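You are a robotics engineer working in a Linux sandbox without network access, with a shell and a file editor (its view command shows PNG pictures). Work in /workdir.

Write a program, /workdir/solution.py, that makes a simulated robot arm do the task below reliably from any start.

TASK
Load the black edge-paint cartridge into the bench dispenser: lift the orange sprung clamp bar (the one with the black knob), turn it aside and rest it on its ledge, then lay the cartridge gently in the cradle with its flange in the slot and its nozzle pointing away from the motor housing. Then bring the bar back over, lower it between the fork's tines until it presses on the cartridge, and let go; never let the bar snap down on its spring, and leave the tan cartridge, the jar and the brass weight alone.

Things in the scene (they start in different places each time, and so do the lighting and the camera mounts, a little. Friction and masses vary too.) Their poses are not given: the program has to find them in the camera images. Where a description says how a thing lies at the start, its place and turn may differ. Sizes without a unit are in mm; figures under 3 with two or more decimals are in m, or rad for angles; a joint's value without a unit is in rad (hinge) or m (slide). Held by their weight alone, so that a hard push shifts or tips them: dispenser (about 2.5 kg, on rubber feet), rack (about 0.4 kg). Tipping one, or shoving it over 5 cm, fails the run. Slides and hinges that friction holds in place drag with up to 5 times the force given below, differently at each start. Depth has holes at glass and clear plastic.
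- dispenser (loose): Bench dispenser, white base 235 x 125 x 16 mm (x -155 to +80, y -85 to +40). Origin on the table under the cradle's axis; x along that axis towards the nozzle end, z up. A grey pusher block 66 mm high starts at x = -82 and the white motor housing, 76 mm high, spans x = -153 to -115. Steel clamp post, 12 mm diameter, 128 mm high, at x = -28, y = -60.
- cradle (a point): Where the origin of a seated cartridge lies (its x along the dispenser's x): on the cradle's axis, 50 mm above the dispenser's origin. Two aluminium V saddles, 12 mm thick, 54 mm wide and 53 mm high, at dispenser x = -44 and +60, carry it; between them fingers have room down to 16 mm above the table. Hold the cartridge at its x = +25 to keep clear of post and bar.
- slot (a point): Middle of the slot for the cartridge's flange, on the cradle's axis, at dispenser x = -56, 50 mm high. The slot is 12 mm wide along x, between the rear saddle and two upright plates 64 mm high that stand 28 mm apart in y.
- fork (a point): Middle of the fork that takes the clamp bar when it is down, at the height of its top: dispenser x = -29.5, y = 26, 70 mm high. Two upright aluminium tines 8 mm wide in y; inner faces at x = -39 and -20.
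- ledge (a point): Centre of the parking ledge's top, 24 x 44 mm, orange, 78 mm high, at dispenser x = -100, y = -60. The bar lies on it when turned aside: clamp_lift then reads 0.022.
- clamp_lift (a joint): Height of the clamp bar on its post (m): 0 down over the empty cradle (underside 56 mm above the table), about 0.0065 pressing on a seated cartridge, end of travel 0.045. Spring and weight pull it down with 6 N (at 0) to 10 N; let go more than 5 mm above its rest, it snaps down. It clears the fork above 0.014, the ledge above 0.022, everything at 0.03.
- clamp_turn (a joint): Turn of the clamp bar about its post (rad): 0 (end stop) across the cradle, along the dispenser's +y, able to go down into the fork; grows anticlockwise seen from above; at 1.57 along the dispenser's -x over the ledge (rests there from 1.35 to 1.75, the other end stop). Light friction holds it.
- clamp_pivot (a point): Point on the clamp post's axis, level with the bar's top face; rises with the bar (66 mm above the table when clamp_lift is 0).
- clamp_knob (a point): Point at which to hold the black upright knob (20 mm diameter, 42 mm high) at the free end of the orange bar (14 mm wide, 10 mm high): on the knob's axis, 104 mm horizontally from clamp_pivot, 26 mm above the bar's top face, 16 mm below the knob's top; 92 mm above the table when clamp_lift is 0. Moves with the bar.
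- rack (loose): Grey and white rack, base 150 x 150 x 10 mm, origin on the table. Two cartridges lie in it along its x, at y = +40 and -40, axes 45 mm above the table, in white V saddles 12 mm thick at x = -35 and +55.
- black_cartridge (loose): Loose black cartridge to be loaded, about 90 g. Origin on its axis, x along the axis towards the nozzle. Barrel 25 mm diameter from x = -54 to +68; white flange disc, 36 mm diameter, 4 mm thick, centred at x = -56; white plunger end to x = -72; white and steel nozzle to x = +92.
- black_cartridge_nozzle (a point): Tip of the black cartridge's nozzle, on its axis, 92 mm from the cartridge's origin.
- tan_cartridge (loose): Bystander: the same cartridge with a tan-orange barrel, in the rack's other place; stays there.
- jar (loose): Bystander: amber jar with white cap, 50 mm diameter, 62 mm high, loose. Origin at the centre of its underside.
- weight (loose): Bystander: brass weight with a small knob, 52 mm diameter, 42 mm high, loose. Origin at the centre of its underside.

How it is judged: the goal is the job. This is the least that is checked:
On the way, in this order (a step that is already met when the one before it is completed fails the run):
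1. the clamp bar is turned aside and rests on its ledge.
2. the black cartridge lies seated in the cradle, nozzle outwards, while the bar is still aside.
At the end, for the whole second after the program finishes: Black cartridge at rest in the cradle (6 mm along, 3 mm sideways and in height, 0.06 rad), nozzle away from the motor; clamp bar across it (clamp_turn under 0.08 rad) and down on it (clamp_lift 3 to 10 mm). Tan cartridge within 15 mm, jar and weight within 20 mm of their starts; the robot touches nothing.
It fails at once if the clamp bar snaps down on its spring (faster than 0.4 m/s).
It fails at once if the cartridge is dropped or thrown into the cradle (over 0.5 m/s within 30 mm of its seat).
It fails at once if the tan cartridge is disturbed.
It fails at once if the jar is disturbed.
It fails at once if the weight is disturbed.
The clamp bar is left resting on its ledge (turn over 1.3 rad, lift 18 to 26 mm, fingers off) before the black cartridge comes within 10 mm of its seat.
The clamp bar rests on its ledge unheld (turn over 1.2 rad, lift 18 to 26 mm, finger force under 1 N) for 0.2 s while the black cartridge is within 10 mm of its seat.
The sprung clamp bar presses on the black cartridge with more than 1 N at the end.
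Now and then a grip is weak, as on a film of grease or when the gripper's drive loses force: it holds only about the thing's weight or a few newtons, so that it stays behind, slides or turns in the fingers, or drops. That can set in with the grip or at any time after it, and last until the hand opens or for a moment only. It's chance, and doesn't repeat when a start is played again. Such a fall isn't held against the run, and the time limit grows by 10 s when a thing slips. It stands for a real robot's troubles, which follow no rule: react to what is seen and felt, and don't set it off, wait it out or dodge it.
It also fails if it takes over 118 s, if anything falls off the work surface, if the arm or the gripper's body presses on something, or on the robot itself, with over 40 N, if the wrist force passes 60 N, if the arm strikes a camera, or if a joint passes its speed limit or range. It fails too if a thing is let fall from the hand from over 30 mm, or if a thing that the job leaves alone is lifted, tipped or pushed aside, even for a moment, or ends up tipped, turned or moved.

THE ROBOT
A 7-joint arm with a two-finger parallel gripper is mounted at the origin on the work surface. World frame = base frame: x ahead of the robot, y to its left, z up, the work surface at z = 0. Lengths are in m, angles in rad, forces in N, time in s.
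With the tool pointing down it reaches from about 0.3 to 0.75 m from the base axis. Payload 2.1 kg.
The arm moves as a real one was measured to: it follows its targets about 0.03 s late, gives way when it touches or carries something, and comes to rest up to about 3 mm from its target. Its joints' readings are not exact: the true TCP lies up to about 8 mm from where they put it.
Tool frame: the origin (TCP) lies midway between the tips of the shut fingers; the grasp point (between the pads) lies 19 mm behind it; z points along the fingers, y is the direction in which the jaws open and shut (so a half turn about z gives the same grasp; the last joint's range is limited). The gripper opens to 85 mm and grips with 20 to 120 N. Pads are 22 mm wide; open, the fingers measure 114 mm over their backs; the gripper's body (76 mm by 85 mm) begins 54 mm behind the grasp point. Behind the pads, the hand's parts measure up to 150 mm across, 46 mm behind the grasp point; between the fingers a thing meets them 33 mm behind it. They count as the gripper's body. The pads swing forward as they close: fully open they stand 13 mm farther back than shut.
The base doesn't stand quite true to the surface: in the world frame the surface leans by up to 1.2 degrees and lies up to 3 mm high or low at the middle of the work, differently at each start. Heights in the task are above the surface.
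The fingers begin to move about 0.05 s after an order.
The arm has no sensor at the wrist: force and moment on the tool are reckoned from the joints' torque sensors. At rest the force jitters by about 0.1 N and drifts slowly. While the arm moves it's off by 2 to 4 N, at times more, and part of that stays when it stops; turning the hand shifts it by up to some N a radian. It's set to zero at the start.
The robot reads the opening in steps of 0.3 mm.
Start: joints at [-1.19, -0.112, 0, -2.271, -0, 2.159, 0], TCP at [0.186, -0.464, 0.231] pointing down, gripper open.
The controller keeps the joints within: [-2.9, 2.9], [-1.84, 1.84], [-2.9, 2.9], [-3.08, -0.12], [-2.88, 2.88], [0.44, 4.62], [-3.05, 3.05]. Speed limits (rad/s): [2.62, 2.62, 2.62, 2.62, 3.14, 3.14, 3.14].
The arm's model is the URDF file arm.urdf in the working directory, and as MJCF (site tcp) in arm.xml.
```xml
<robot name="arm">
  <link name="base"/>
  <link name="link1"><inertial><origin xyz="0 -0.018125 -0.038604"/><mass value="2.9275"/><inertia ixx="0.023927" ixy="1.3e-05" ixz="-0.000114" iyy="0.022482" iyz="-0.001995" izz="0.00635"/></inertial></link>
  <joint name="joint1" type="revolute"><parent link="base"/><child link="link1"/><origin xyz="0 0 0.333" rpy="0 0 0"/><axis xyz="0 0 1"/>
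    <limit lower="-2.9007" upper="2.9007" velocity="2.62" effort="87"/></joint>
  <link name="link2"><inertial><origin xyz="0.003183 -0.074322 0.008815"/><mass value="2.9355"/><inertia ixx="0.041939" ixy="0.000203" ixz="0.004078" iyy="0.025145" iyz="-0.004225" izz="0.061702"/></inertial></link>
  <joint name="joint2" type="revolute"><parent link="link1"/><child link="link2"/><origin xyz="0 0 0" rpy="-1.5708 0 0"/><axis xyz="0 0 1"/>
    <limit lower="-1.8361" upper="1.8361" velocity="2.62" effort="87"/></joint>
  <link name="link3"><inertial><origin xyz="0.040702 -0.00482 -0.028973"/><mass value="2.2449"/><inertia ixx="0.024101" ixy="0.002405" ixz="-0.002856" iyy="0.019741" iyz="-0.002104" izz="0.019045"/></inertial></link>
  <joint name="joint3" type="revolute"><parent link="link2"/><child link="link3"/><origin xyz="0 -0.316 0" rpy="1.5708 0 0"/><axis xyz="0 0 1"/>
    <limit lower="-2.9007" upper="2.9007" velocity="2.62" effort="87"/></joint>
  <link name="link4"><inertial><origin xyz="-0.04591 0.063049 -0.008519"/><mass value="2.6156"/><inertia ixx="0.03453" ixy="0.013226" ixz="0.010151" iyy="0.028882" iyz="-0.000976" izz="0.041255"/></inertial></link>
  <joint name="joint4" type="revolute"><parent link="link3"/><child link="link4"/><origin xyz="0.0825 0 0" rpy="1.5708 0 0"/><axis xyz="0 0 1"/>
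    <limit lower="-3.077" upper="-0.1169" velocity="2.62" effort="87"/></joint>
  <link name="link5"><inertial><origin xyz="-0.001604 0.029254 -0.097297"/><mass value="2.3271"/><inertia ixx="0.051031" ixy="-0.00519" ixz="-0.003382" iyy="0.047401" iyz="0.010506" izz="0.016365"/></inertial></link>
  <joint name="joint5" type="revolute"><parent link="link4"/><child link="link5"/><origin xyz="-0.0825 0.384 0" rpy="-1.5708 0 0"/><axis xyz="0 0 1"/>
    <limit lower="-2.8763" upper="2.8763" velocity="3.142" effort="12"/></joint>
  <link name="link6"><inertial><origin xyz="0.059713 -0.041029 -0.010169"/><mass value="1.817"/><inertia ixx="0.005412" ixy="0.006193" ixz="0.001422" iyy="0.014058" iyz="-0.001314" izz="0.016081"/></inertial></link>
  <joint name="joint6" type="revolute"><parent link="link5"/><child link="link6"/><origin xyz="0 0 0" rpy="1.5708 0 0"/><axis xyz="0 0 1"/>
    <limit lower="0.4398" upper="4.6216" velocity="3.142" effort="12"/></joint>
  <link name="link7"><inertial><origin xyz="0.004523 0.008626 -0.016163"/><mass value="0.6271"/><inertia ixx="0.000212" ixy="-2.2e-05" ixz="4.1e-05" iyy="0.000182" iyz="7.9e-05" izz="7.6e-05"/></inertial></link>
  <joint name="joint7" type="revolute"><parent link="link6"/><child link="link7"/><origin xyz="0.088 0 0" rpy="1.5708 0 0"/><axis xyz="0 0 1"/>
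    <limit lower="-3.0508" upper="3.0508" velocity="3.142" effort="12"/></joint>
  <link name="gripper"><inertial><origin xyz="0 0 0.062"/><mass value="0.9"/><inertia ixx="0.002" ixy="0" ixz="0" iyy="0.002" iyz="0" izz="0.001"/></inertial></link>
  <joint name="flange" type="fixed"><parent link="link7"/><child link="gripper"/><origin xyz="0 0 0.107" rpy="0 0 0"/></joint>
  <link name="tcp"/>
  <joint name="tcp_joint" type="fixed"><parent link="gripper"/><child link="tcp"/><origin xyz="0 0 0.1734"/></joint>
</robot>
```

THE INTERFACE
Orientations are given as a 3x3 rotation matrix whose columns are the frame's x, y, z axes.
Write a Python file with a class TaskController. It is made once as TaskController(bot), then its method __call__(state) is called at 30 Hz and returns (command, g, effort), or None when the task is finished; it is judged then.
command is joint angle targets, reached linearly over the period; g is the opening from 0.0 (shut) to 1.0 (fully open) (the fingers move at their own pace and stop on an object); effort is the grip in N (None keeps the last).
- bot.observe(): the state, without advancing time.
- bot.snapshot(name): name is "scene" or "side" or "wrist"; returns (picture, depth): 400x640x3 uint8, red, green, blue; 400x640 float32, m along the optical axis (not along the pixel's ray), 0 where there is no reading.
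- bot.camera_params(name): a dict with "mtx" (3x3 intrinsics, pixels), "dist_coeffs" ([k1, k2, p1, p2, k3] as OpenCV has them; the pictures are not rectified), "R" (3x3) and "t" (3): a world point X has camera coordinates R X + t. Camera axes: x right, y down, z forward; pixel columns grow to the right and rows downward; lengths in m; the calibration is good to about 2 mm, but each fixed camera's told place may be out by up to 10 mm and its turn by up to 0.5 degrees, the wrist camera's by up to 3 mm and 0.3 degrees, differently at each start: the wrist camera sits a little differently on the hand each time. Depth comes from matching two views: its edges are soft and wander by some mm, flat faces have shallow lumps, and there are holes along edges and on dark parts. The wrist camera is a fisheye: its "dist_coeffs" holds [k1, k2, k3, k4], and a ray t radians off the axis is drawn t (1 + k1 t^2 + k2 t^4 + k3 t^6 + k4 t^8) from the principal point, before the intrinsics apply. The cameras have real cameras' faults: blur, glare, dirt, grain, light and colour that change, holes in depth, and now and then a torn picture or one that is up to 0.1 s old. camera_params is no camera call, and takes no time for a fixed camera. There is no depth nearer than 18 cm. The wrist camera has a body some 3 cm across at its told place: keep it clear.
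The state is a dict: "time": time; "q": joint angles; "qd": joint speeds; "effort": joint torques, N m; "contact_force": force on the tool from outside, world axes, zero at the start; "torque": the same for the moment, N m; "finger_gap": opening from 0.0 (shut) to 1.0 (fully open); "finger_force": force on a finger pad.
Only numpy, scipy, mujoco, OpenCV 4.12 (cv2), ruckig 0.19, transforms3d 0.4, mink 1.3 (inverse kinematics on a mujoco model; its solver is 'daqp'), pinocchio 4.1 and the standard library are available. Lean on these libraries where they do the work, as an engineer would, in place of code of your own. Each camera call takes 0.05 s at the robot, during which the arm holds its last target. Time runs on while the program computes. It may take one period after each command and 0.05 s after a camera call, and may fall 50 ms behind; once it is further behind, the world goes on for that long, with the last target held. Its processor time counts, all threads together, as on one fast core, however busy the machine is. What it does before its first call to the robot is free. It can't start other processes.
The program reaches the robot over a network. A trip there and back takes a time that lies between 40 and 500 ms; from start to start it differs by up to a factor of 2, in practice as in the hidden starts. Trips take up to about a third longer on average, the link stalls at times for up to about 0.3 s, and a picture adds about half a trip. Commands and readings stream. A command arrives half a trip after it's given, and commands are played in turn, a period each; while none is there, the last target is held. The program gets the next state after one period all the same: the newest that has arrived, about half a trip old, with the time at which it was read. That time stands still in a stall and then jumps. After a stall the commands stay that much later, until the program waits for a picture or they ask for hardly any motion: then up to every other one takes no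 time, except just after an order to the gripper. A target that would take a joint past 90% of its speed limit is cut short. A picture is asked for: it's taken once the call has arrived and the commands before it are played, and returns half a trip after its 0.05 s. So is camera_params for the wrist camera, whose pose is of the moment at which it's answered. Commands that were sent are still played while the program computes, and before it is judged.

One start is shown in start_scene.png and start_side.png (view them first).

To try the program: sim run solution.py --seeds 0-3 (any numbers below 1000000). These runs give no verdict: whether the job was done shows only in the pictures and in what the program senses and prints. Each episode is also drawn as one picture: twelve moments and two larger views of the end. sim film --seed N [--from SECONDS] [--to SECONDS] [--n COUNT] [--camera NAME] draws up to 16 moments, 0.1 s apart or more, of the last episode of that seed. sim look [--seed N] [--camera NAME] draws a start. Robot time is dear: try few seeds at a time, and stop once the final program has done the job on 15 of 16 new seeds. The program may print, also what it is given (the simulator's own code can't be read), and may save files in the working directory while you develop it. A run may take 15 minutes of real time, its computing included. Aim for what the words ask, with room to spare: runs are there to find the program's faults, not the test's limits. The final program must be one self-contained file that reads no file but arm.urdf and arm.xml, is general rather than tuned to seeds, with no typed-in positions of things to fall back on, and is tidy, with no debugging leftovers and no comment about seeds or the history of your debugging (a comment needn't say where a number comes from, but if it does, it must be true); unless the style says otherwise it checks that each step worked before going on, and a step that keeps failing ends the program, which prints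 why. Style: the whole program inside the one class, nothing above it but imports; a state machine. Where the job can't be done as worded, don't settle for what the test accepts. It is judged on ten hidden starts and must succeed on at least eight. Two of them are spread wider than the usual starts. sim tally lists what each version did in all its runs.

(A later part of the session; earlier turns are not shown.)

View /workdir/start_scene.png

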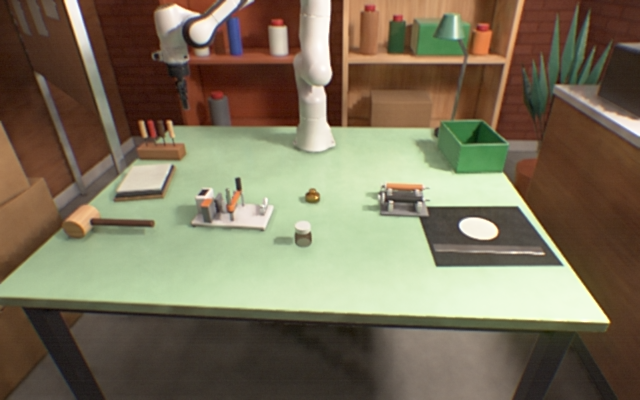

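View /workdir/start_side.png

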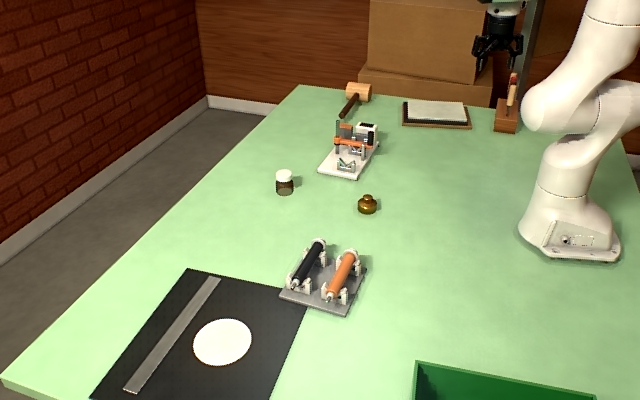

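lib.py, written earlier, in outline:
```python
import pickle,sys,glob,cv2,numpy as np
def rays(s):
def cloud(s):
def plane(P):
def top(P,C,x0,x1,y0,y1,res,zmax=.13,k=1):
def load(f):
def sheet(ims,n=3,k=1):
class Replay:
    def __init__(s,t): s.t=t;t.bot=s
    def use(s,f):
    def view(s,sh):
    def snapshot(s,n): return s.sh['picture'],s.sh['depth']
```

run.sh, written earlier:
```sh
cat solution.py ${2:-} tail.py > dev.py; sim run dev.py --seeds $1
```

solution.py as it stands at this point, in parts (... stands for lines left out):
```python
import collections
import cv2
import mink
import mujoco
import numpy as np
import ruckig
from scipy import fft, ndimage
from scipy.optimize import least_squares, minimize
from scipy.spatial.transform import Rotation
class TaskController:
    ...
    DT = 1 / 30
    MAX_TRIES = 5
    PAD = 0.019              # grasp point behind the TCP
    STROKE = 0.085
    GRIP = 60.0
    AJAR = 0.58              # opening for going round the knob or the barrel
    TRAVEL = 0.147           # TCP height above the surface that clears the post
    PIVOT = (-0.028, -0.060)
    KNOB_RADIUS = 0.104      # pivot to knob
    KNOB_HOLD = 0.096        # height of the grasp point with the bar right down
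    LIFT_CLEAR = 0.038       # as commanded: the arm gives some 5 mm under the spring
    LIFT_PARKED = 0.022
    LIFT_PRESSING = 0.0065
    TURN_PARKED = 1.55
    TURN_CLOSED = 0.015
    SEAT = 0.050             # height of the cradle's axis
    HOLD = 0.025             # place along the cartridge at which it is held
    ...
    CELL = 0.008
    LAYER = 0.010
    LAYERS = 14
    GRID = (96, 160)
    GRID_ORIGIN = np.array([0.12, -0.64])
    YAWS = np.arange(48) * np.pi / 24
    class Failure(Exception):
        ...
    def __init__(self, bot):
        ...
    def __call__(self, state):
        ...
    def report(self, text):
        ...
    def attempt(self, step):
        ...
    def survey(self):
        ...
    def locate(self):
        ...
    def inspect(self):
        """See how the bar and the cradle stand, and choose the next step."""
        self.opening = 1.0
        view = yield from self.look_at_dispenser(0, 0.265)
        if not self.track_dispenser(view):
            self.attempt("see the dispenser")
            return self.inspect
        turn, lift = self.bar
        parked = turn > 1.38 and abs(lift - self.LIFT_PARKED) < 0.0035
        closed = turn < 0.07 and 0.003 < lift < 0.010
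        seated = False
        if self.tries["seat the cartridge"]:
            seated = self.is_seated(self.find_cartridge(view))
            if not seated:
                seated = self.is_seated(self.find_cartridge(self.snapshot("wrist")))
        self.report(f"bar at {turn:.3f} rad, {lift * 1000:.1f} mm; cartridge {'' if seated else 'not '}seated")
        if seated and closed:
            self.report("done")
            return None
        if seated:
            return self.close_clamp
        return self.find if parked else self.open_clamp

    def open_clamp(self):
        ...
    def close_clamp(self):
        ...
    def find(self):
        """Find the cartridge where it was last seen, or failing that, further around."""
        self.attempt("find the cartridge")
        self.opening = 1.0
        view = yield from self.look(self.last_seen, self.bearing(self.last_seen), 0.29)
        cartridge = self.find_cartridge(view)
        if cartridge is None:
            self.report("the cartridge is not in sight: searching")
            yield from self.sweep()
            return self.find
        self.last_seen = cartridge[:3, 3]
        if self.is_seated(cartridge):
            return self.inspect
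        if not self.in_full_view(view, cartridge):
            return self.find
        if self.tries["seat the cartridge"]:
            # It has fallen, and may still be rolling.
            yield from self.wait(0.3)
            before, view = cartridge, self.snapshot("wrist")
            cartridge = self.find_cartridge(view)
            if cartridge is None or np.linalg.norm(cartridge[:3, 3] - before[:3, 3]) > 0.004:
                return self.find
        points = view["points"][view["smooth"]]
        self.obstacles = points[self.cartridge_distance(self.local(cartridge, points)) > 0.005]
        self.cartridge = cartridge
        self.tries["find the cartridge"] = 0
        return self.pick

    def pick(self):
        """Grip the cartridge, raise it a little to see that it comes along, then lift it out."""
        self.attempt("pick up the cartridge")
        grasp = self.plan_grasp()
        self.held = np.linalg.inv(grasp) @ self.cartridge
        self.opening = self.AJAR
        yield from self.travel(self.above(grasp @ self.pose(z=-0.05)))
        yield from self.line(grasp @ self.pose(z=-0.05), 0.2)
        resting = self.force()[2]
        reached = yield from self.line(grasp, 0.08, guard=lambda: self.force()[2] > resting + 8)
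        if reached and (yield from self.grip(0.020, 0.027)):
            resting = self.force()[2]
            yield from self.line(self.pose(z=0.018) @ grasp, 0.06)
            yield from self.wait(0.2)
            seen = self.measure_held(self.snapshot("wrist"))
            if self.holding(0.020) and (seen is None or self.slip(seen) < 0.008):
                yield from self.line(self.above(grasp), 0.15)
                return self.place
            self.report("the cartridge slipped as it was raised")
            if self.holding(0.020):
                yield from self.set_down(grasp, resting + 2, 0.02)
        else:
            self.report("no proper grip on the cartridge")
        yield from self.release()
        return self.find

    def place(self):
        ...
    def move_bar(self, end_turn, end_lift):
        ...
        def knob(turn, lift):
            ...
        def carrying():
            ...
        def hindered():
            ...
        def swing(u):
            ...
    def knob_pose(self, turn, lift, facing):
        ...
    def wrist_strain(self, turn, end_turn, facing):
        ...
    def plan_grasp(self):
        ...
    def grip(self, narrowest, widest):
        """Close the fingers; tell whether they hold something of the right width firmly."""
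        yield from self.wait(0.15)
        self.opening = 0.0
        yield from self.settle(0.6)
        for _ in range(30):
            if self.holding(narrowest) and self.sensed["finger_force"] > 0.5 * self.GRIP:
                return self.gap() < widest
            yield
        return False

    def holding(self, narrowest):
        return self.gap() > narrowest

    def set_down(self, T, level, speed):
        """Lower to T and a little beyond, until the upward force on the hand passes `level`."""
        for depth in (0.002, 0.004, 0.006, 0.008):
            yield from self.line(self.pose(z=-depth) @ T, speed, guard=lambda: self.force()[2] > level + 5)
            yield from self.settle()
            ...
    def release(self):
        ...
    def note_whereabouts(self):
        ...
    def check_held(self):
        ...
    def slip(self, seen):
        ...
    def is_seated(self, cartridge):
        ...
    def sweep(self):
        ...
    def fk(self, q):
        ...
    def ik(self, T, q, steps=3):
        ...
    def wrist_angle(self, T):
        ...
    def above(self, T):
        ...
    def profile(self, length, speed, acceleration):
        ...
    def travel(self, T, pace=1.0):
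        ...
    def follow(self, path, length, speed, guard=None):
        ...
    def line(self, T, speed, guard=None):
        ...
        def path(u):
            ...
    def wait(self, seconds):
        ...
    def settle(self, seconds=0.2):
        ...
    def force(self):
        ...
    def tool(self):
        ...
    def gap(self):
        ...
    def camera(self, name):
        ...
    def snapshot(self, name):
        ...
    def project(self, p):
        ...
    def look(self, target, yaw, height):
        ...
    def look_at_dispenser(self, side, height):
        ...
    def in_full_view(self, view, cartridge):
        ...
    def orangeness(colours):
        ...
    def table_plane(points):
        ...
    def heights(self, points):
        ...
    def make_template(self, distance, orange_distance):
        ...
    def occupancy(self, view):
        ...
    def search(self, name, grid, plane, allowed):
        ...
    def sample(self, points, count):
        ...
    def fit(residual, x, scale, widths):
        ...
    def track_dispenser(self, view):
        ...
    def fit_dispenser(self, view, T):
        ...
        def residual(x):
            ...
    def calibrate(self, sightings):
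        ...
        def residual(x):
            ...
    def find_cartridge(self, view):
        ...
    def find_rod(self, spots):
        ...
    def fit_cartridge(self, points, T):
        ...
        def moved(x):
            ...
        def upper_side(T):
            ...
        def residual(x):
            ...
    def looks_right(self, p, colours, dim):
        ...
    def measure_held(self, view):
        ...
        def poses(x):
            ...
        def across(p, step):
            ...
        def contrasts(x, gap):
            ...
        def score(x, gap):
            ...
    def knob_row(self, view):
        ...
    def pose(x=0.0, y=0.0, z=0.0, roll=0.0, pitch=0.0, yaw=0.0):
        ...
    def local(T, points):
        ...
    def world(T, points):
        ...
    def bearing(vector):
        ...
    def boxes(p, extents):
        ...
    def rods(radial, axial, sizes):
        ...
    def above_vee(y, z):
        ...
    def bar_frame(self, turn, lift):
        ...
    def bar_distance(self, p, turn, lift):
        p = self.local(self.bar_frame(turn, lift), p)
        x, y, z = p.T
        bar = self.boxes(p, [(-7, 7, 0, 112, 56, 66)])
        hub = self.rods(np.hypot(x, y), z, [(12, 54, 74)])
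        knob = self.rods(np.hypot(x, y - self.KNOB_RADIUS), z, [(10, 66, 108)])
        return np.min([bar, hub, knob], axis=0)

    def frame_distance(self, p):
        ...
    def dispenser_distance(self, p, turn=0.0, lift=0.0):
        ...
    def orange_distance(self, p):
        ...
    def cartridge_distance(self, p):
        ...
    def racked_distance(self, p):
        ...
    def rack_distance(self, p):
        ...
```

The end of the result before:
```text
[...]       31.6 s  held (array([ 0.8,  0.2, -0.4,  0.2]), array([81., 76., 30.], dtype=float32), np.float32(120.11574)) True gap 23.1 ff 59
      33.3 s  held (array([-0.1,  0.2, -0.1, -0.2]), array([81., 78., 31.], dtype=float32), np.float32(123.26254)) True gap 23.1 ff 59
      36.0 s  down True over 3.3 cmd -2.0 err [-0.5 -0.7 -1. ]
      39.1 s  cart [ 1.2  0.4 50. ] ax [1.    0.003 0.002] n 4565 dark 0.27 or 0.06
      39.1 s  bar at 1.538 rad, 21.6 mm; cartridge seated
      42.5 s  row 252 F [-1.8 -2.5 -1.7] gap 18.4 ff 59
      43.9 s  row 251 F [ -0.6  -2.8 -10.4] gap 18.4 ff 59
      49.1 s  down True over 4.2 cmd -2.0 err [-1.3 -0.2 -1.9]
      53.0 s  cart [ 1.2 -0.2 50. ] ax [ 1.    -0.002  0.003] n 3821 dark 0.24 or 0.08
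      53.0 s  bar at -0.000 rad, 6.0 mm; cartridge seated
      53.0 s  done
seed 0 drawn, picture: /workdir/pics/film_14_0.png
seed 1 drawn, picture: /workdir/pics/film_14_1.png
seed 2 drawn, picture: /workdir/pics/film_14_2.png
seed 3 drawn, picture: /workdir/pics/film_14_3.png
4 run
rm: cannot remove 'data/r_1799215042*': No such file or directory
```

```bash
cd /workdir; cat > tl.py <<'E'
from lib import *
from solution import TaskController as T
t=T(None);S,L,c=load(sys.argv[1]);a,b=map(float,sys.argv[2:4]);k=int(sys.argv[4]) if len(sys.argv)>4 else 3
for st,q,g in [l for l in L if a<=l[0]['time']<=b][::k]:
    print(f"{st['time']:.2f} g {g:.2f} gap {st['finger_gap']*85:.1f} ff {st['finger_force']:.1f}",np.array(st['contact_force']).round(1),(t.fk(np.array(st['q']))[:3,3]*1e3).round(1),(t.fk(q)[:3,3]*1e3).round(1))
E
python tl.py data/r_1799215058_10824.pkl 24 27.5
```

```text
24.02 g 0.58 gap 49.4 ff 0.0 [-2.6  7.5 -0.4] [518.6 318.1  83.8] [518.1 318.6  69.9]
24.13 g 0.58 gap 49.4 ff 0.0 [-3.4  7.   0.3] [517.2 317.3  81.2] [518.1 318.6  61.9]
24.23 g 0.58 gap 49.4 ff 0.0 [-3.2  7.6  1.3] [517.2 317.3  75. ] [518.1 318.6  53.9]
24.32 g 0.58 gap 49.4 ff 0.0 [-3.3  7.3  0.5] [517.3 317.4  66.4] [518.1 318.7  45.9]
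24.43 g 0.58 gap 49.4 ff 0.0 [-4.1  7.6 -0.2] [517.4 317.4  56.5] [518.1 318.7  39.1]
24.52 g 0.58 gap 49.4 ff 0.0 [-2.6  7.5 -0.1] [517.4 317.4  49.8] [518.1 318.7  35.2]
24.61 g 0.58 gap 49.4 ff 0.0 [-2.3  7.6  0.4] [517.3 317.4  43.8] [518.1 318.7  34.2]
24.73 g 0.58 gap 49.4 ff 0.0 [-3.2  7.4  0.1] [517.2 317.4  35.4] [518.1 318.7  34.2]
24.83 g 0.00 gap 49.4 ff 0.0 [-3.2  7.4 -0.1] [517.3 317.5  32.7] [518.1 318.7  34.2]
24.93 g 0.00 gap 49.4 ff 0.0 [-2.9  7.4  0.4] [517.7 317.7  33.2] [518.1 318.7  34.2]
25.03 g 0.00 gap 49.4 ff 0.0 [-2.8  7.3  0.1] [517.9 317.9  33.4] [518.1 318.7  34.2]
25.12 g 0.00 gap 42.1 ff 0.0 [-2.8  7.4 -0.1] [517.9 317.9  33.4] [518.1 318.7  34.2]
25.23 g 0.00 gap 26.3 ff 0.2 [-2.7  7.5  0.2] [517.9 317.9  33.4] [518.1 318.7  34.2]
25.32 g 0.00 gap 23.1 ff 58.7 [-2.7  7.4  0.1] [518.1 318.   33.6] [518.1 318.7  34.2]
25.42 g 0.00 gap 23.1 ff 58.7 [-2.9  7.5  0.1] [518.1 318.   33.6] [518.1 318.7  34.2]
25.73 g 0.00 gap 24.4 ff 14.1 [-2.3  7.7 -0.5] [518.1 318.   33.6] [518.1 318.7  34.2]
25.82 g 0.00 gap 24.4 ff 14.1 [-2.4  7.7 -0.6] [518.1 318.   33.6] [518.1 318.7  34.2]
25.92 g 0.00 gap 24.4 ff 14.1 [-2.3  7.7 -0.6] [518.1 318.   33.6] [518.1 318.7  34.2]
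26.02 g 0.00 gap 24.4 ff 14.1 [-2.4  7.7 -0.7] [518.1 318.   33.6] [518.1 318.7  34.2]
26.12 g 0.00 gap 24.4 ff 14.1 [-2.3  7.7 -0.6] [518.1 318.   33.6] [518.1 318.7  34.2]
26.23 g 0.00 gap 24.4 ff 14.1 [-2.4  7.7 -0.6] [518.1 318.   33.6] [518.1 318.7  34.2]
26.32 g 0.00 gap 24.4 ff 14.1 [-2.2  7.7 -0.6] [518.1 318.   33.6] [518.1 318.7  34.2]
26.42 g 0.00 gap 24.4 ff 14.1 [-2.4  7.6 -0.6] [518.1 318.   33.6] [518.1 318.7  34.2]
26.52 g 0.00 gap 24.4 ff 14.1 [-2.3  7.7 -0.7] [518.1 318.   33.6] [518.1 318.7  34.2]
26.62 g 0.58 gap 24.4 ff 14.1 [-2.4  7.7 -0.6] [518.1 318.   33.6] [518.1 318.7  34.2]
26.73 g 0.58 gap 24.4 ff 14.1 [-2.3  7.6 -0.7] [518.1 318.   33.6] [518.1 318.7  34.2]
26.80 g 0.58 gap 24.4 ff 14.1 [-2.4  7.5 -0.6] [518.1 318.   33.6] [518.1 318.7  34.2]
26.80 g 0.58 gap 24.4 ff 14.1 [-2.4  7.5 -0.6] [518.1 318.   33.6] [518.1 318.7  34.2]
27.02 g 0.58 gap 47.5 ff 0.0 [-2.5  7.7 -0.3] [518.1 318.   33.6] [518.1 318.7  34.2]
27.12 g 0.58 gap 49.4 ff 0.0 [-2.3  7.6 -0. ] [518.1 318.   33.6] [518.1 318.7  34.2]
27.23 g 0.58 gap 49.4 ff 0.0 [-2.4  7.5 -0.3] [518.1 318.   33.6] [518.1 318.7  34.2]
27.32 g 0.58 gap 49.4 ff 0.0 [-2.4  7.6 -0.5] [518.1 318.   33.6] [518.1 318.7  36. ]
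27.42 g 0.58 gap 49.4 ff 0.0 [-2.4  7.6 -0.4] [518.1 318.   33.6] [518.1 318.7  43. ]
```

```bash
cd /workdir; python - <<'E'
s=open('solution.py').read()
a=s.index('        yield from self.wait(0.15)\n        self.opening = 0.0');b=s.index("    def holding")
s=s[:a]+'''        yield from self.wait(0.15)
        for _ in range(2):
            self.opening = 0.0
            yield from self.settle(0.6)
            if not narrowest < self.gap() < widest:
                return False
            if self.firm():
                return True
            self.report("the grip is weak")
            self.opening = self.AJAR
            yield from self.wait(0.5)
        return False

    def firm(self):
        return self.sensed["finger_force"] > 0.5 * self.GRIP

'''+s[b:]
s=s.replace("if self.holding(0.020) and (seen is None","if self.holding(0.020) and self.firm() and (seen is None")
open('solution.py','w').write(s)
E
cat > fault.py <<'E'


class TaskController(TaskController):
    FAULT=@@
    _t=0;_done=False
    def __call__(s,st):
        r=super().__call__(st)
        if r is None or s._done: return r
        name,delay,dur,gap=s.FAULT
        if s.state.__name__==name and (s._t or r[1]==0):
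            s._t+=1/30
        if s._t>delay:
            if r[1]>0 or s._t>delay+dur: s._done=True;s.report('fault over');return r
            return r[0],gap/85,r[2]
        return r
E
cat > frun.sh <<'E'
# seed name fault
(cat solution.py dbg.py; sed "s/@@/$3/" fault.py; cat tail.py) > dev_$2.py; sim run dev_$2.py --seeds $1 > out_$2.txt 2>&1
E
bash frun.sh 10 a "('place',0.7,99,25.0)" & bash frun.sh 11 b "('place',0.7,.3,25.3)" & bash frun.sh 12 c "('open_clamp',3.2,99,20.3)" & bash frun.sh 13 d "('close_clamp',3.2,99,20.3)" & wait; cat out_[a-d].txt
```

```text
seed 10: ran (74.42 s, 2.12 s of it while the program computed)
  peaks (forces smoothed over 0.04 s; joint_speed as a share of its limit): {'wrist_N': 10.29, 'joint_speed': 0.64}
  printed:
    data/r_1799215209_16467.pkl
       3.3 s  disp [ 0.485 -0.23   0.005] yaw 1.21 rack [0.58 0.14 0.04]
      11.3 s  row 253 F [-0.9 -1.3 -0.1] gap 18.4 ff 59
      13.0 s  row 253 F [ 3.1 -2.1 -9.1] gap 18.4 ff 59
      17.7 s  down True over 6.0 cmd -2.0 err [-1.2 -0.  -0. ]
      20.9 s  bar at 1.539 rad, 21.6 mm; cartridge not seated
      23.1 s  cart [352.7  72.   44.8] ax [0.96  0.28  0.008] n 5513 dark 0.28 or 0.04
      28.5 s  held (array([ 0.2,  0.1,  1.3, -1.3]), array([39., 84., 22.], dtype=float32), np.float32(118.070724)) True gap 23.1 ff 59
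      31.9 s  held (array([-19.1,   0.3,  31.5,  18.2]), array([ 9., 43., 25.], dtype=float32), np.float32(132.73412)) False gap 25.0 ff 0
      33.6 s  held (array([-19.8,  -0.2,   9.5,  -4.3]), array([ 9., 43., 18.], dtype=float32), np.float32(139.27115)) False gap 25.0 ff 0
      36.2 s  down True over 0.0 cmd -2.0 err [-0.9  0.1 -2.3]
      36.2 s  fault over
      39.4 s  no cart
      40.1 s  no cart
      40.1 s  bar at 1.538 rad, 21.6 mm; cartridge not seated
      42.4 s  cart [132.8   2.7  29.4] ax [ 0.964  0.034 -0.265] n 3132 dark 0.42 or 0.03
      43.2 s  cart [133.    2.5  29.2] ax [ 0.964  0.032 -0.263] n 3113 dark 0.42 or 0.03
      48.6 s  held (array([-0.2, -0.1,  0.2,  0.6]), array([ 59., 118.,  40.], dtype=float32), np.float32(144.36417)) True gap 23.1 ff 59
      51.6 s  held (array([-0.5,  0. ,  0.4, -0.8]), array([106., 108.,  16.], dtype=float32), np.float32(145.24051)) True gap 23.1 ff 59
      53.2 s  held (array([0.2, 0.1, 0.2, 0.1]), array([104., 107.,  20.], dtype=float32), np.float32(145.17537)) True gap 23.1 ff 59
      55.9 s  down True over 4.1 cmd -2.0 err [-0.5 -0.7 -0.4]
      59.1 s  cart [ 0.6  0.  50.1] ax [1.    0.    0.003] n 4896 dark 0.31 or 0.05
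      59.1 s  bar at 1.537 rad, 21.5 mm; cartridge seated
      62.5 s  row 253 F [ 3.1 -2.8 -0.5] gap 18.4 ff 59
      63.9 s  row 253 F [ 4.6 -1.9 -9.6] gap 18.4 ff 59
      69.0 s  down True over 4.1 cmd -2.0 err [-0.3 -0.1 -1.7]
      72.8 s  cart [ 0.7 -0.2 49.9] ax [ 1.    -0.001  0.002] n 3983 dark 0.27 or 0.06
      72.8 s  bar at 0.004 rad, 6.0 mm; cartridge seated
      72.8 s  done
seed 10 drawn, picture: /workdir/pics/film_15_10.png
1 run
seed 11: ran (66.49 s, 1.62 s of it while the program computed)
  peaks (forces smoothed over 0.04 s; joint_speed as a share of its limit): {'wrist_N': 10.29, 'joint_speed': 0.68}
  printed:
    data/r_1799215209_16473.pkl
       3.2 s  disp [ 0.61  -0.179  0.008] yaw 1.11 rack [0.43 0.26 0.04]
      11.0 s  row 252 F [0.7 1.1 1.4] gap 18.4 ff 59
      12.8 s  row 251 F [ 5.4 -1.4 -8.4] gap 18.0 ff 59
      17.4 s  down True over 5.5 cmd -2.0 err [-1.4  0.3  0.3]
      20.4 s  bar at 1.534 rad, 21.4 mm; cartridge not seated
      22.7 s  cart [321.4 396.7  44.3] ax [ 1.    -0.016  0.005] n 4905 dark 0.32 or 0.02
      27.7 s  held (array([-0.1,  0.2,  2.1,  0.1]), array([42., 71., 41.], dtype=float32), np.float32(121.57993)) True gap 23.1 ff 59
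      29.9 s  fault over
      31.4 s  held (array([-19.1,  -0.5,  26. ,  25. ]), array([ 9., 48., 17.], dtype=float32), np.float32(126.32586)) False gap 0.0 ff 0
      31.4 s  the cartridge fell from the hand
      34.6 s  cart [246.7  75.6  14.3] ax [ 0.962  0.271 -0.042] n 3356 dark 0.31 or 0.01
      35.4 s  cart [245.9  75.5  14.4] ax [ 0.96   0.276 -0.042] n 3362 dark 0.30 or 0.01
      41.0 s  held (array([-0.7,  0.1,  1.7,  1.8]), array([33., 86., 17.], dtype=float32), np.float32(144.33923)) True gap 22.8 ff 59
      44.1 s  held (array([-0.7,  0.5,  2.9, -1.5]), array([ 98., 101.,  24.], dtype=float32), np.float32(144.3101)) True gap 22.8 ff 59
      45.7 s  held (array([ 0.2,  0.6, -2.6,  4.3]), array([95., 98., 31.], dtype=float32), np.float32(142.65822)) True gap 22.8 ff 59
      48.4 s  down True over 3.8 cmd -2.0 err [-0.3 -0.1 -0.4]
      51.5 s  moved [-1.  -0.3  0.4]
      51.5 s  cart [-0.5 -0.4 49.8] ax [ 1.     0.002 -0.003] n 5281 dark 0.40 or 0.00
      51.5 s  bar at 1.531 rad, 21.4 mm; cartridge seated
      54.7 s  row 255 F [0.  1.6 0.9] gap 18.4 ff 59
      56.0 s  row 255 F [ 3.2  1.4 -8.2] gap 18.4 ff 59
      61.1 s  down True over 2.0 cmd -2.0 err [-1.2  0.2 -2.3]
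      64.9 s  moved [ 1.2  0.3 -0.4]
      64.9 s  cart [ 0.2 -0.3 49.6] ax [ 1.    -0.002 -0.   ] n 4186 dark 0.37 or 0.03
      64.9 s  bar at 0.012 rad, 5.8 mm; cartridge seated
      64.9 s  done
seed 11 drawn, picture: /workdir/pics/film_17_11.png
1 run
seed 12: ran (64.71 s, 1.38 s of it while the program computed)
  peaks (forces smoothed over 0.04 s; joint_speed as a share of its limit): {'wrist_N': 10.17, 'joint_speed': 0.63}
  printed:
    data/r_1799215209_16470.pkl
       3.6 s  disp [ 0.584 -0.143  0.012] yaw 1.24 rack [0.46 0.29 0.04]
      11.7 s  row 249 F [-0.7 -1.4 -0.2] gap 18.0 ff 59
      13.6 s  row 248 F [ 1.6  0.5 -9. ] gap 18.0 ff 59
      15.7 s  the bar did not come along with the hand
      15.7 s  fault over
      18.4 s  bar at 0.798 rad, 7.7 mm; cartridge not seated
      21.9 s  row 248 F [ 0.4 -0.3 -0.3] gap 18.4 ff 59
      23.6 s  row 248 F [ 2.  -1.6 -9.2] gap 18.0 ff 59
      27.1 s  down True over 5.9 cmd -2.0 err [-1.  -0.3 -0.1]
      30.2 s  bar at 1.530 rad, 21.5 mm; cartridge not seated
      32.4 s  cart [358.  301.8  43. ] ax [0.967 0.254 0.009] n 4766 dark 0.29 or 0.03
      38.0 s  held (array([-5.9,  0.7, -0.3,  2.1]), array([ 29., 114.,  56.], dtype=float32), np.float32(72.46658)) True gap 23.1 ff 59
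      41.6 s  held (array([-5.7,  0.5, -2.3,  3.8]), array([67., 67., 13.], dtype=float32), np.float32(87.86432)) True gap 23.1 ff 59
      41.6 s  the cartridge has moved 6 mm in the hand
      43.4 s  held (array([ 0.2,  0. , -1.6,  2. ]), array([60., 63., 26.], dtype=float32), np.float32(88.83599)) True gap 23.1 ff 59
      46.1 s  down True over 9.5 cmd -2.0 err [0.8 0.2 2.7]
      49.4 s  moved [-1.5  0.1 -0.1]
      49.4 s  cart [ 2.3 -0.2 50.1] ax [ 1.    -0.003  0.004] n 4599 dark 0.23 or 0.04
      49.4 s  bar at 1.528 rad, 21.7 mm; cartridge seated
      52.7 s  row 252 F [ 1.  -0.6  0.3] gap 18.4 ff 59
      54.0 s  row 252 F [ 2.6 -0.1 -8.7] gap 18.4 ff 59
      59.2 s  down True over 1.2 cmd -2.0 err [-1.   0.5 -2.3]
      63.1 s  cart [ 3.  -0.3 50. ] ax [ 1.    -0.008  0.002] n 3656 dark 0.22 or 0.04
      63.1 s  bar at 0.000 rad, 6.0 mm; cartridge seated
      63.1 s  done
seed 12 drawn, picture: /workdir/pics/film_16_12.png
1 run
seed 13: ran (61.14 s, 1.67 s of it while the program computed)
  peaks (forces smoothed over 0.04 s; joint_speed as a share of its limit): {'wrist_N': 15.15, 'joint_speed': 0.63}
  printed:
    data/r_1799215209_16476.pkl
       3.0 s  disp [ 0.573 -0.181  0.007] yaw 1.30 rack [0.52 0.33 0.04]
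      10.6 s  row 249 F [ 2.3 -1.9  0.1] gap 18.4 ff 59
      12.3 s  row 248 F [ 5.1 -2.7 -9.5] gap 18.0 ff 59
      16.9 s  down True over 5.4 cmd -2.0 err [-1.  -0.3  0.1]
      20.0 s  bar at 1.541 rad, 21.7 mm; cartridge not seated
      22.3 s  cart [478.6 221.1  46.5] ax [ 0.995 -0.1    0.005] n 5171 dark 0.28 or 0.03
      27.3 s  held (array([ 1.9, -0.7,  2.2, -2.3]), array([38., 76., 39.], dtype=float32), np.float32(109.248024)) True gap 23.1 ff 59
      30.8 s  held (array([ 1.9, -0.6,  1.1, -2.1]), array([105.,  97.,  28.], dtype=float32), np.float32(144.63702)) True gap 23.1 ff 59
      32.5 s  held (array([-0. , -0.6,  1.2, -2.2]), array([103.,  97.,  32.], dtype=float32), np.float32(146.91779)) True gap 23.1 ff 59
      35.0 s  down True over 1.2 cmd -2.0 err [-0.3  0.  -1. ]
      38.1 s  moved [-1.4 -0.4  0.4]
      38.1 s  cart [ 2.2  0.4 50.1] ax [1.    0.001 0.004] n 4923 dark 0.29 or 0.04
      38.1 s  bar at 1.540 rad, 21.6 mm; cartridge seated
      41.2 s  row 251 F [ 6.  -1.5  0.5] gap 18.4 ff 59
      42.5 s  row 251 F [ 7.9 -0.2 -8.8] gap 18.0 ff 59
      44.9 s  the bar did not come along with the hand
      44.9 s  fault over
      47.9 s  moved [ 1.3  1.  -0.3]
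      47.9 s  cart [ 2.3 -0.3 50.2] ax [ 1.    -0.006  0.006] n 4075 dark 0.29 or 0.06
      47.9 s  bar at 0.329 rad, 20.9 mm; cartridge seated
      51.6 s  row 241 F [ 1.9 -1.8 -0.2] gap 17.7 ff 59
      52.9 s  row 240 F [ 4.6 -2.8 -8.6] gap 17.7 ff 59
      56.0 s  down True over 16.6 cmd 0.7 err [-0.7 -0.2  7.9]
      59.6 s  cart [ 2.2  0.  50. ] ax [ 1.    -0.004  0.004] n 3975 dark 0.27 or 0.06
      59.6 s  bar at 0.004 rad, 6.1 mm; cartridge seated
      59.6 s  done
seed 13 drawn, picture: /workdir/pics/film_18_13.png
1 run
```

```bash
cd /workdir; cat > t4.py <<'E'
from lib import *
from solution import TaskController as T
t=T(None);R=Replay(t);ims=[]
def dv(s):
    d=cv2.applyColorMap(np.clip((s['depth']-.17)/.17*255,0,255).astype('uint8'),cv2.COLORMAP_TURBO)[...,::-1].copy(); d[s['depth']==0]=0;return d
for f,ts in (('data/r_1799215209_16470.pkl',(32.3,49)),('data/r_1799215209_16476.pkl',(47.5,))):
    S=R.use(f)
    for tt in ts:
        s=min(S,key=lambda s:abs(s['t']-tt));ims+=[s['picture'],dv(s)]
sheet(ims,2,1.3)
E
python t4.py; python tl.py data/r_1799215209_16476.pkl 43 46.5
```

View /workdir/pics/m.png

```text
43.02 g 0.00 gap 18.0 ff 58.9 [ 6.8 -1.6 -8.9] [ 587.2 -327.1  114.9] [ 571.3 -319.3  121.4]
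43.12 g 0.00 gap 18.0 ff 58.8 [  6.1  -1.5 -10.5] [ 581.6 -324.8  115.3] [ 565.4 -315.6  121.4]
43.21 g 0.00 gap 18.0 ff 58.8 [ 5.4 -1.  -9.1] [ 576.1 -322.1  115.6] [ 559.8 -311.5  121.5]
43.33 g 0.00 gap 18.0 ff 58.8 [ 5.9 -1.4 -9. ] [ 568.9 -318.2  115.7] [ 554.5 -307.   121.5]
43.40 g 0.00 gap 18.0 ff 58.8 [ 6.3 -1.2 -9.6] [ 564.6 -315.3  115.7] [ 549.5 -302.2  121.5]
43.51 g 0.00 gap 18.0 ff 58.9 [ 6.7 -0.6 -9.8] [ 558.5 -310.8  115.7] [ 544.9 -297.1  121.5]
43.62 g 0.00 gap 18.0 ff 58.8 [ 6.  -0.8 -8.8] [ 552.4 -305.5  115.7] [ 540.6 -291.7  121.5]
43.73 g 0.00 gap 18.0 ff 58.8 [ 4.6 -0.6 -8.9] [ 547.4 -300.6  115.7] [ 536.6 -286.   121.5]
43.81 g 0.00 gap 18.0 ff 58.8 [ 5.  -1.8 -9.5] [ 543.6 -296.2  115.8] [ 533.1 -280.   121.6]
43.92 g 0.00 gap 18.0 ff 58.8 [ 5.1 -2.7 -9.5] [ 538.6 -289.8  115.8] [ 530.  -273.8  121.6]
44.02 g 0.00 gap 18.0 ff 58.8 [ 4.8 -2.4 -9.9] [ 535.  -284.3  115.9] [ 527.2 -267.5  121.6]
44.12 g 0.00 gap 18.0 ff 58.8 [ 3.4 -1.9 -8.7] [ 531.7 -278.6  116. ] [ 524.9 -260.9  121.6]
44.23 g 0.00 gap 18.0 ff 58.8 [ 4.3 -2.4 -8.6] [ 528.5 -272.2  116. ] [ 523.1 -254.2  121.6]
44.33 g 0.00 gap 18.0 ff 58.8 [ 3.9 -2.1 -9.4] [ 525.9 -265.7  116. ] [ 521.7 -247.5  121.7]
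44.40 g 0.00 gap 18.0 ff 58.8 [ 4.1 -3.  -9.3] [ 524.2 -260.8  116. ] [ 520.7 -240.6  121.7]
44.52 g 0.00 gap 20.3 ff 0.4 [ 3.4 -3.2 -1.8] [ 522.3 -253.   117.1] [ 520.4 -236.   121.7]
44.61 g 0.00 gap 20.3 ff 1.0 [ 2.6 -4.7 -1.4] [ 522.1 -249.1  121.1] [ 520.4 -236.   121.7]
44.72 g 0.58 gap 20.3 ff 1.1 [ 3.3 -4.8  0.1] [ 520.5 -242.   122. ] [ 520.4 -236.   121.7]
45.04 g 0.58 gap 20.3 ff 0.0 [ 2.1 -1.2  0.6] [ 519.6 -236.   121.8] [ 520.4 -236.   121.7]
45.13 g 0.58 gap 20.3 ff 0.0 [ 2.1 -1.2  0.8] [ 519.6 -236.   121.8] [ 520.4 -236.   121.7]
45.23 g 0.58 gap 26.3 ff 0.0 [ 2.  -1.5  0.9] [ 519.6 -236.   121.8] [ 520.4 -236.   121.7]
45.34 g 0.58 gap 42.1 ff 0.0 [ 2.2 -1.3  0.6] [ 519.6 -236.   121.8] [ 520.4 -236.   121.7]
45.44 g 0.58 gap 49.4 ff 0.0 [ 2.1 -1.4  0.6] [ 519.6 -236.   121.8] [ 520.4 -236.   121.7]
45.54 g 0.58 gap 49.4 ff 0.0 [ 2.1 -1.5  0.7] [ 519.6 -236.   121.8] [ 520.4 -236.   121.7]
45.63 g 0.58 gap 49.4 ff 0.0 [ 2.1 -1.5  0.6] [ 519.6 -236.   121.8] [ 520.4 -236.   123.5]
45.74 g 0.58 gap 49.4 ff 0.0 [ 2.2 -1.6  0.5] [ 519.6 -236.   121.8] [ 520.4 -236.   130.5]
45.83 g 0.58 gap 49.4 ff 0.0 [ 2.2 -1.5  0.5] [ 519.6 -236.   121.8] [ 520.4 -236.   141.7]
45.93 g 0.58 gap 49.4 ff 0.0 [ 2.3 -1.4 -0.5] [ 519.8 -236.1  122.2] [ 520.4 -236.   152.9]
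46.03 g 0.58 gap 49.4 ff 0.0 [ 2.4 -1.5 -1.4] [ 520.8 -236.5  127.6] [ 520.4 -236.1  159.9]
46.13 g 0.58 gap 49.4 ff 0.0 [ 3.5 -2.2 -0.4] [ 520.9 -236.5  140.7] [ 520.4 -236.1  161.7]
46.24 g 1.00 gap 49.4 ff 0.0 [ 3.1 -1.7  1.4] [ 520.5 -236.3  156.3] [ 520.5 -236.   161.7]
46.33 g 1.00 gap 49.4 ff 0.0 [ 2.2 -1.7  1.5] [ 519.9 -236.   162.6] [ 521.7 -235.1  162.1]
46.43 g 1.00 gap 49.4 ff 0.0 [ 2.8 -1.5  0.4] [ 519.6 -235.9  162.3] [ 525.2 -232.7  163.2]
```

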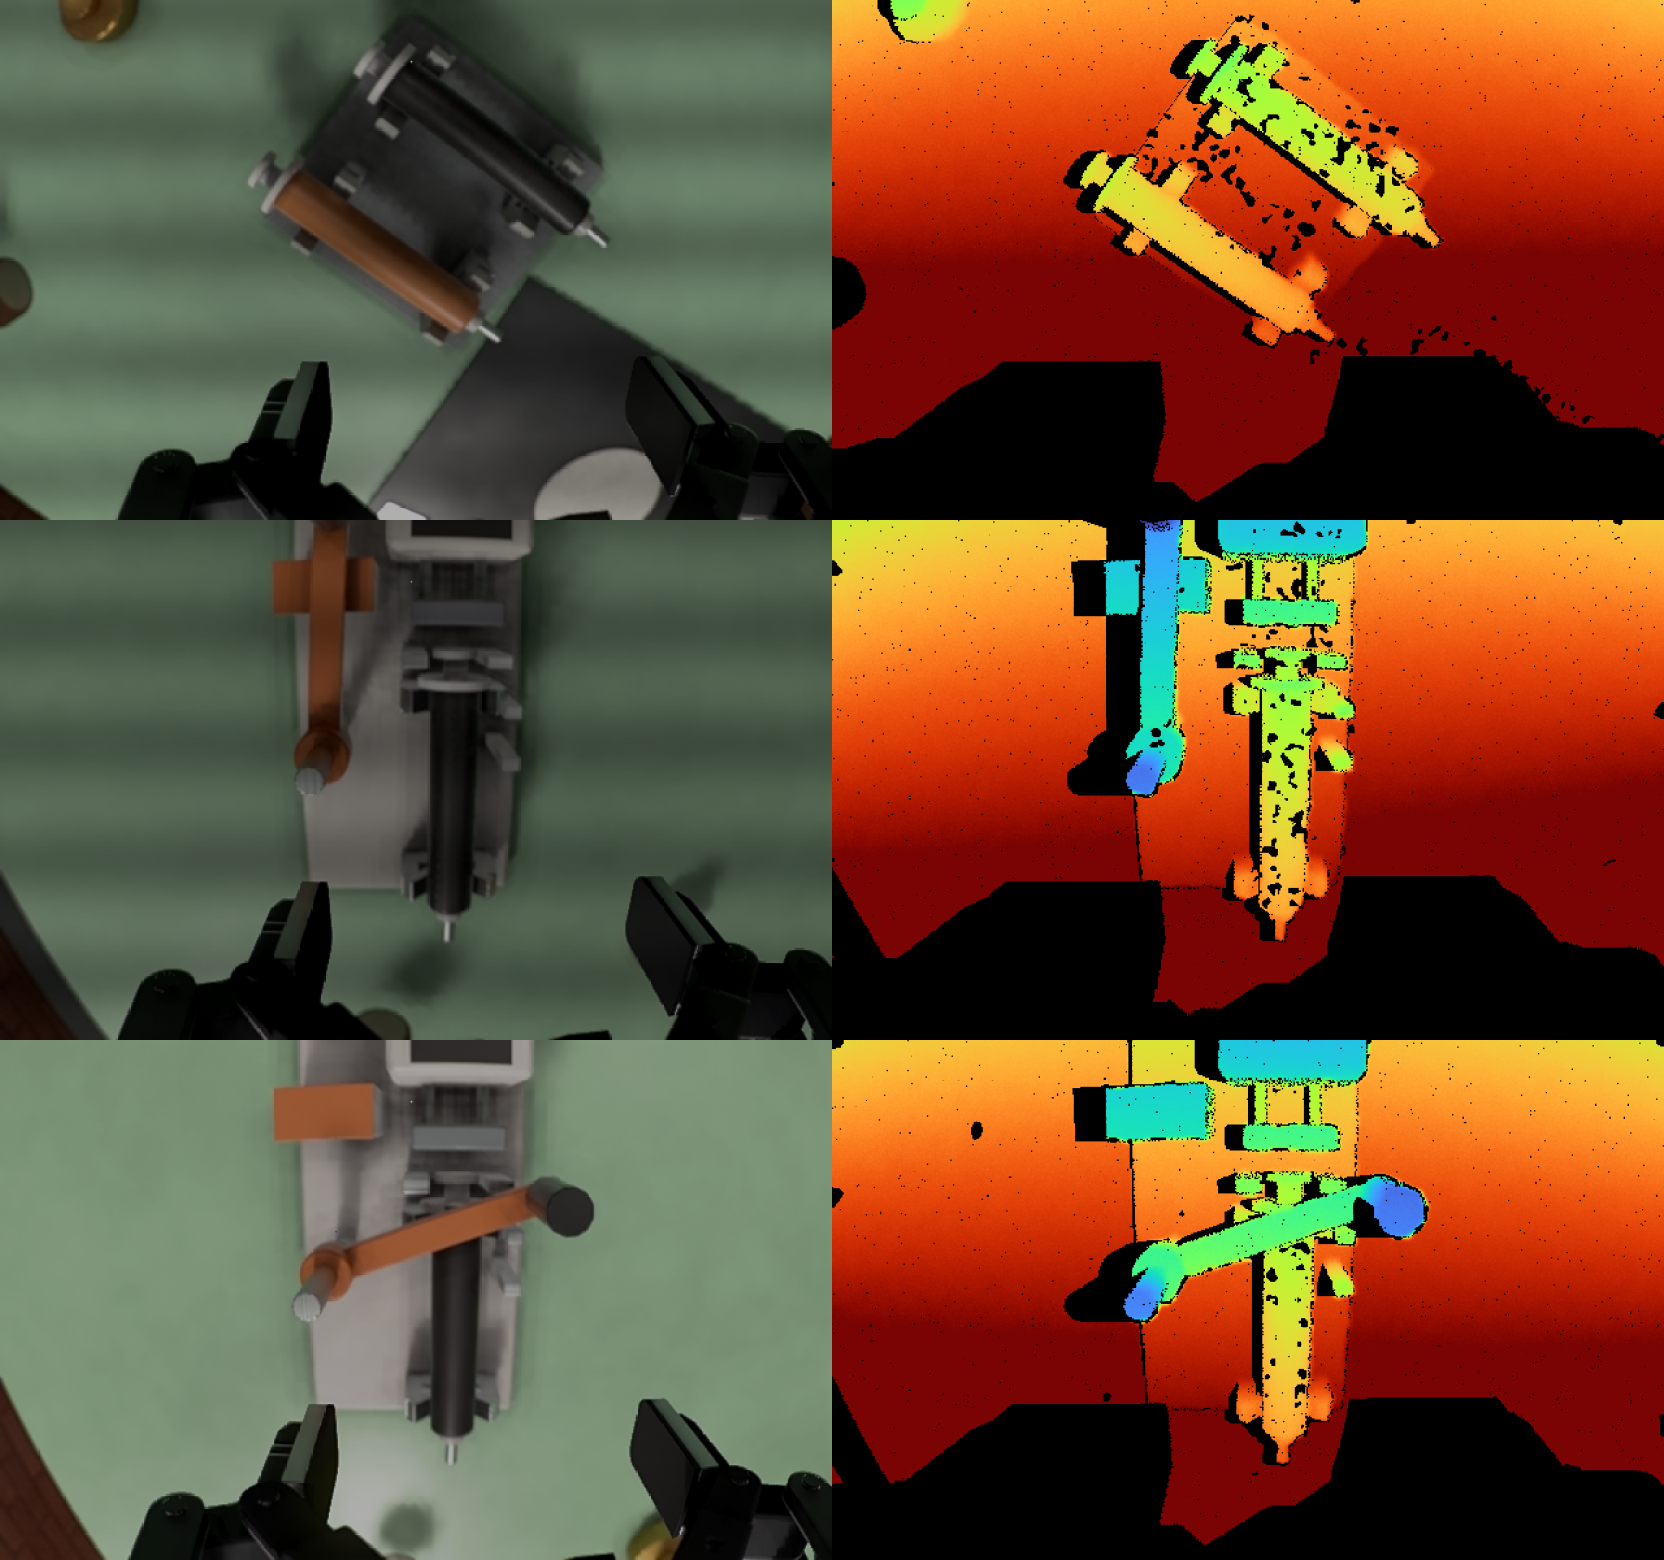

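```bash
cd /workdir; python - <<'E'
s=open('solution.py').read()
s=s.replace('''        p = self.local(self.bar_frame(turn, lift), p)
        x, y, z = p.T
        bar = self.boxes(p, [(-7, 7, 0, 112, 56, 66)])
        hub = self.rods(np.hypot(x, y), z, [(12, 54, 74)])''','''        """The bar and its hub are drawn deeper than they are, so no underside can match a top face."""
        p = self.local(self.bar_frame(turn, lift), p)
        x, y, z = p.T
        bar = self.boxes(p, [(-7, 7, 0, 112, 42, 66)])
        hub = self.rods(np.hypot(x, y), z, [(12, 50, 74)])''')
open('solution.py','w').write(s)
E
cat > t5.py <<'E'
from lib import *
from solution import TaskController as T
t=T(None);R=Replay(t)
for f in sorted(glob.glob('data/r_1799215[02]*')):
    S=R.use(f)
    if len(S)<10: continue
    print(f);D=S[5]['dispenser'];out=[]
    for i,s in enumerate(S):
        if s['name']!='wrist' or s['gap']<.08 or i<5: continue
        v=R.view(s);t.bar=s['bar']
        if np.linalg.norm(t.local(D,v['pose'][:3,3])[:2]-[-.09,-.02])<.03:
            t.tries['seat the cartridge']=int(i>9);r=[]
            for dx in (-.002,0,.002):
                q,X,b=t.fit_dispenser(v,D@t.pose(dx,dx/2));r.append(t.local(D,X[:3,3])[:2]*1e3)
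            print('  D',i,np.round(r,1).ravel(),round(q,2),np.round(b,4))
        elif i+1<len(S):
            nx=[x for x in S[i+1:] if x['gap']<.03]
            if not nx: continue
            r=[t.find_cartridge(v) for k in range(6)];r=[x for x in r if x is not None]
            if r: print('  C',i,np.round([t.local(r[0],x[:3,3])[0]*1e3 for x in r],1),np.round([x[2,0] for x in r],3))
E
OMP_NUM_THREADS=1 python t5.py
```

```text
data/r_1799215058_10823.pkl
  D 7 [ 0.1 -0.3  0.2 -0.3  0.1 -0.2] 0.96 [1.538  0.0217]
  C 8 [ 0.  -0.2 -0.2  0.1 -0.   0. ] [0.019 0.018 0.019 0.019 0.019 0.02 ]
  D 12 [ 0.1 -0.6 -0.1 -0.5 -0.  -0.5] 0.95 [1.5353 0.0218]
  D 15 [ 0.1 -0.2 -0.   0.1 -0.   0. ] 0.95 [0.0049 0.0061]
data/r_1799215058_10824.pkl
  D 7 [-0.   0.1 -0.1  0.3 -0.1  0.2] 0.96 [1.5333 0.0216]
  C 8 [ 0.  -0.2 -0.1 -0.  -0.2  0. ] [0.007 0.005 0.006 0.006 0.006 0.006]
  C 9 [ 0.  -0.1  0.4  0.3  0.3  0.3] [0.007 0.007 0.007 0.006 0.007 0.008]
  D 13 [-0.1 -0.2 -0.1 -0.2 -0.1  0.1] 0.95 [1.534  0.0217]
  D 16 [ 0.2 -0.1  0.   0.   0.1  0. ] 0.95 [0.0103 0.006 ]
data/r_1799215058_10825.pkl
  D 7 [-0.  -0.1 -0.  -0.  -0.  -0.1] 0.95 [1.54   0.0216]
  C 8 [ 0.  -0.1 -0.4 -0.1 -0.4 -0.3] [0.023 0.023 0.023 0.022 0.023 0.022]
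  D 12 [-0.8 -0.4 -0.7 -0.6 -0.7 -0.5] 0.94 [1.5374 0.0215]
  D 15 [-0.   0.5 -0.1  0.2 -0.1  0.3] 0.95 [0.0057 0.0061]
data/r_1799215058_10829.pkl
  D 7 [ 0.  -0.1  0.   0.   0.1 -0.1] 0.96 [1.5355 0.0215]
  C 8 [0.  0.4 0.4 0.5 0.2 0.4] [0.025 0.026 0.026 0.026 0.026 0.026]
  D 12 [-0.4 -0.4 -0.3 -0.5 -0.4 -0.4] 0.94 [1.5363 0.0215]
  D 15 [ 0.1 -0.1 -0.1  0.  -0.1  0. ] 0.94 [0.0006 0.0061]
data/r_1799215209_16467.pkl
  D 7 [ 0.2 -0.2  0.2 -0.3  0.2 -0.4] 0.95 [1.5376 0.0215]
  C 8 [ 0.   0.1  0.3 -0.1  0.2  0.2] [0.015 0.014 0.015 0.014 0.015 0.015]
  D 12 [-0.1 -0.4 -0.1 -0.1 -0.2  0.3] 0.95 [1.5405 0.0216]
  D 13 [ 0.2 -0.1  0.1 -0.1  0.1  0.1] 0.94 [1.5415 0.0216]
  C 14 [ 0.  -0.1  0.1 -0.  -0.   0. ] [-0.261 -0.261 -0.261 -0.26  -0.261 -0.261]
  C 15 [ 0. -0. -0.  0. -0. -0.] [-0.259 -0.259 -0.258 -0.259 -0.258 -0.258]
  D 19 [-0.4 -0.1 -0.5 -0.3 -0.5  0.1] 0.94 [1.538  0.0215]
  D 22 [-0.1  0.  -0.  -0.2 -0.1  0.4] 0.95 [0.0009 0.006 ]
data/r_1799215209_16470.pkl
  D 7 [-0.1 -0.2 -0.1 -0.1 -0.2 -0.3] 0.95 [0.7993 0.0077]
  D 10 [-0.2 -0.4  0.1 -0.4 -0.  -0.3] 0.95 [1.5302 0.0215]
  C 11 [ 0.   0.1  1.1  0.1 -0.   0.1] [0.009 0.009 0.007 0.01  0.008 0.01 ]
  D 15 [-1.4 -0.5 -1.5 -0.4 -1.5 -0.4] 0.94 [1.5259 0.0216]
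  D 18 [-0.5 -0.3 -0.6 -0.1 -0.7  0. ] 0.94 [-0.0014  0.0061]
data/r_1799215209_16473.pkl
  D 7 [-0.   0.1 -0.1  0.1 -0.1  0.2] 0.96 [1.5332 0.0215]
  C 8 [ 0.  -0.3  0.2  0.1 -0.1 -0.1] [0.008 0.009 0.008 0.007 0.009 0.009]
  C 11 [0.  0.9 0.3 0.8 0.9 1. ] [-0.043 -0.048 -0.046 -0.045 -0.045 -0.045]
  C 12 [ 0.  -0.  -0.   1.2 -0.1 -0.4] [-0.045 -0.044 -0.044 -0.047 -0.045 -0.045]
  D 16 [-1.2 -0.4 -1.2 -0.1 -1.1 -0.4] 0.95 [1.5323 0.0215]
  D 19 [0.1 0.2 0.1 0.2 0.2 0.3] 0.95 [0.0147 0.0058]
data/r_1799215209_16476.pkl
  D 7 [-0.  -0.3  0.  -0.2 -0.1 -0.3] 0.95 [1.5443 0.0217]
  C 8 [ 0.  -0.4  0.3 -0.4  0.2  0.1] [0.009 0.01  0.009 0.01  0.009 0.009]
  D 12 [-1.4 -0.4 -1.4 -0.6 -1.4 -0.7] 0.94 [1.5382 0.0217]
  D 15 [-0.  -0.2 -0.1  0.1 -0.2  0.2] 0.94 [0.3308 0.0113]
  D 18 [-0.1 -0.1 -0.2 -0.1 -0.1  0.1] 0.94 [0.0028 0.0061]
```

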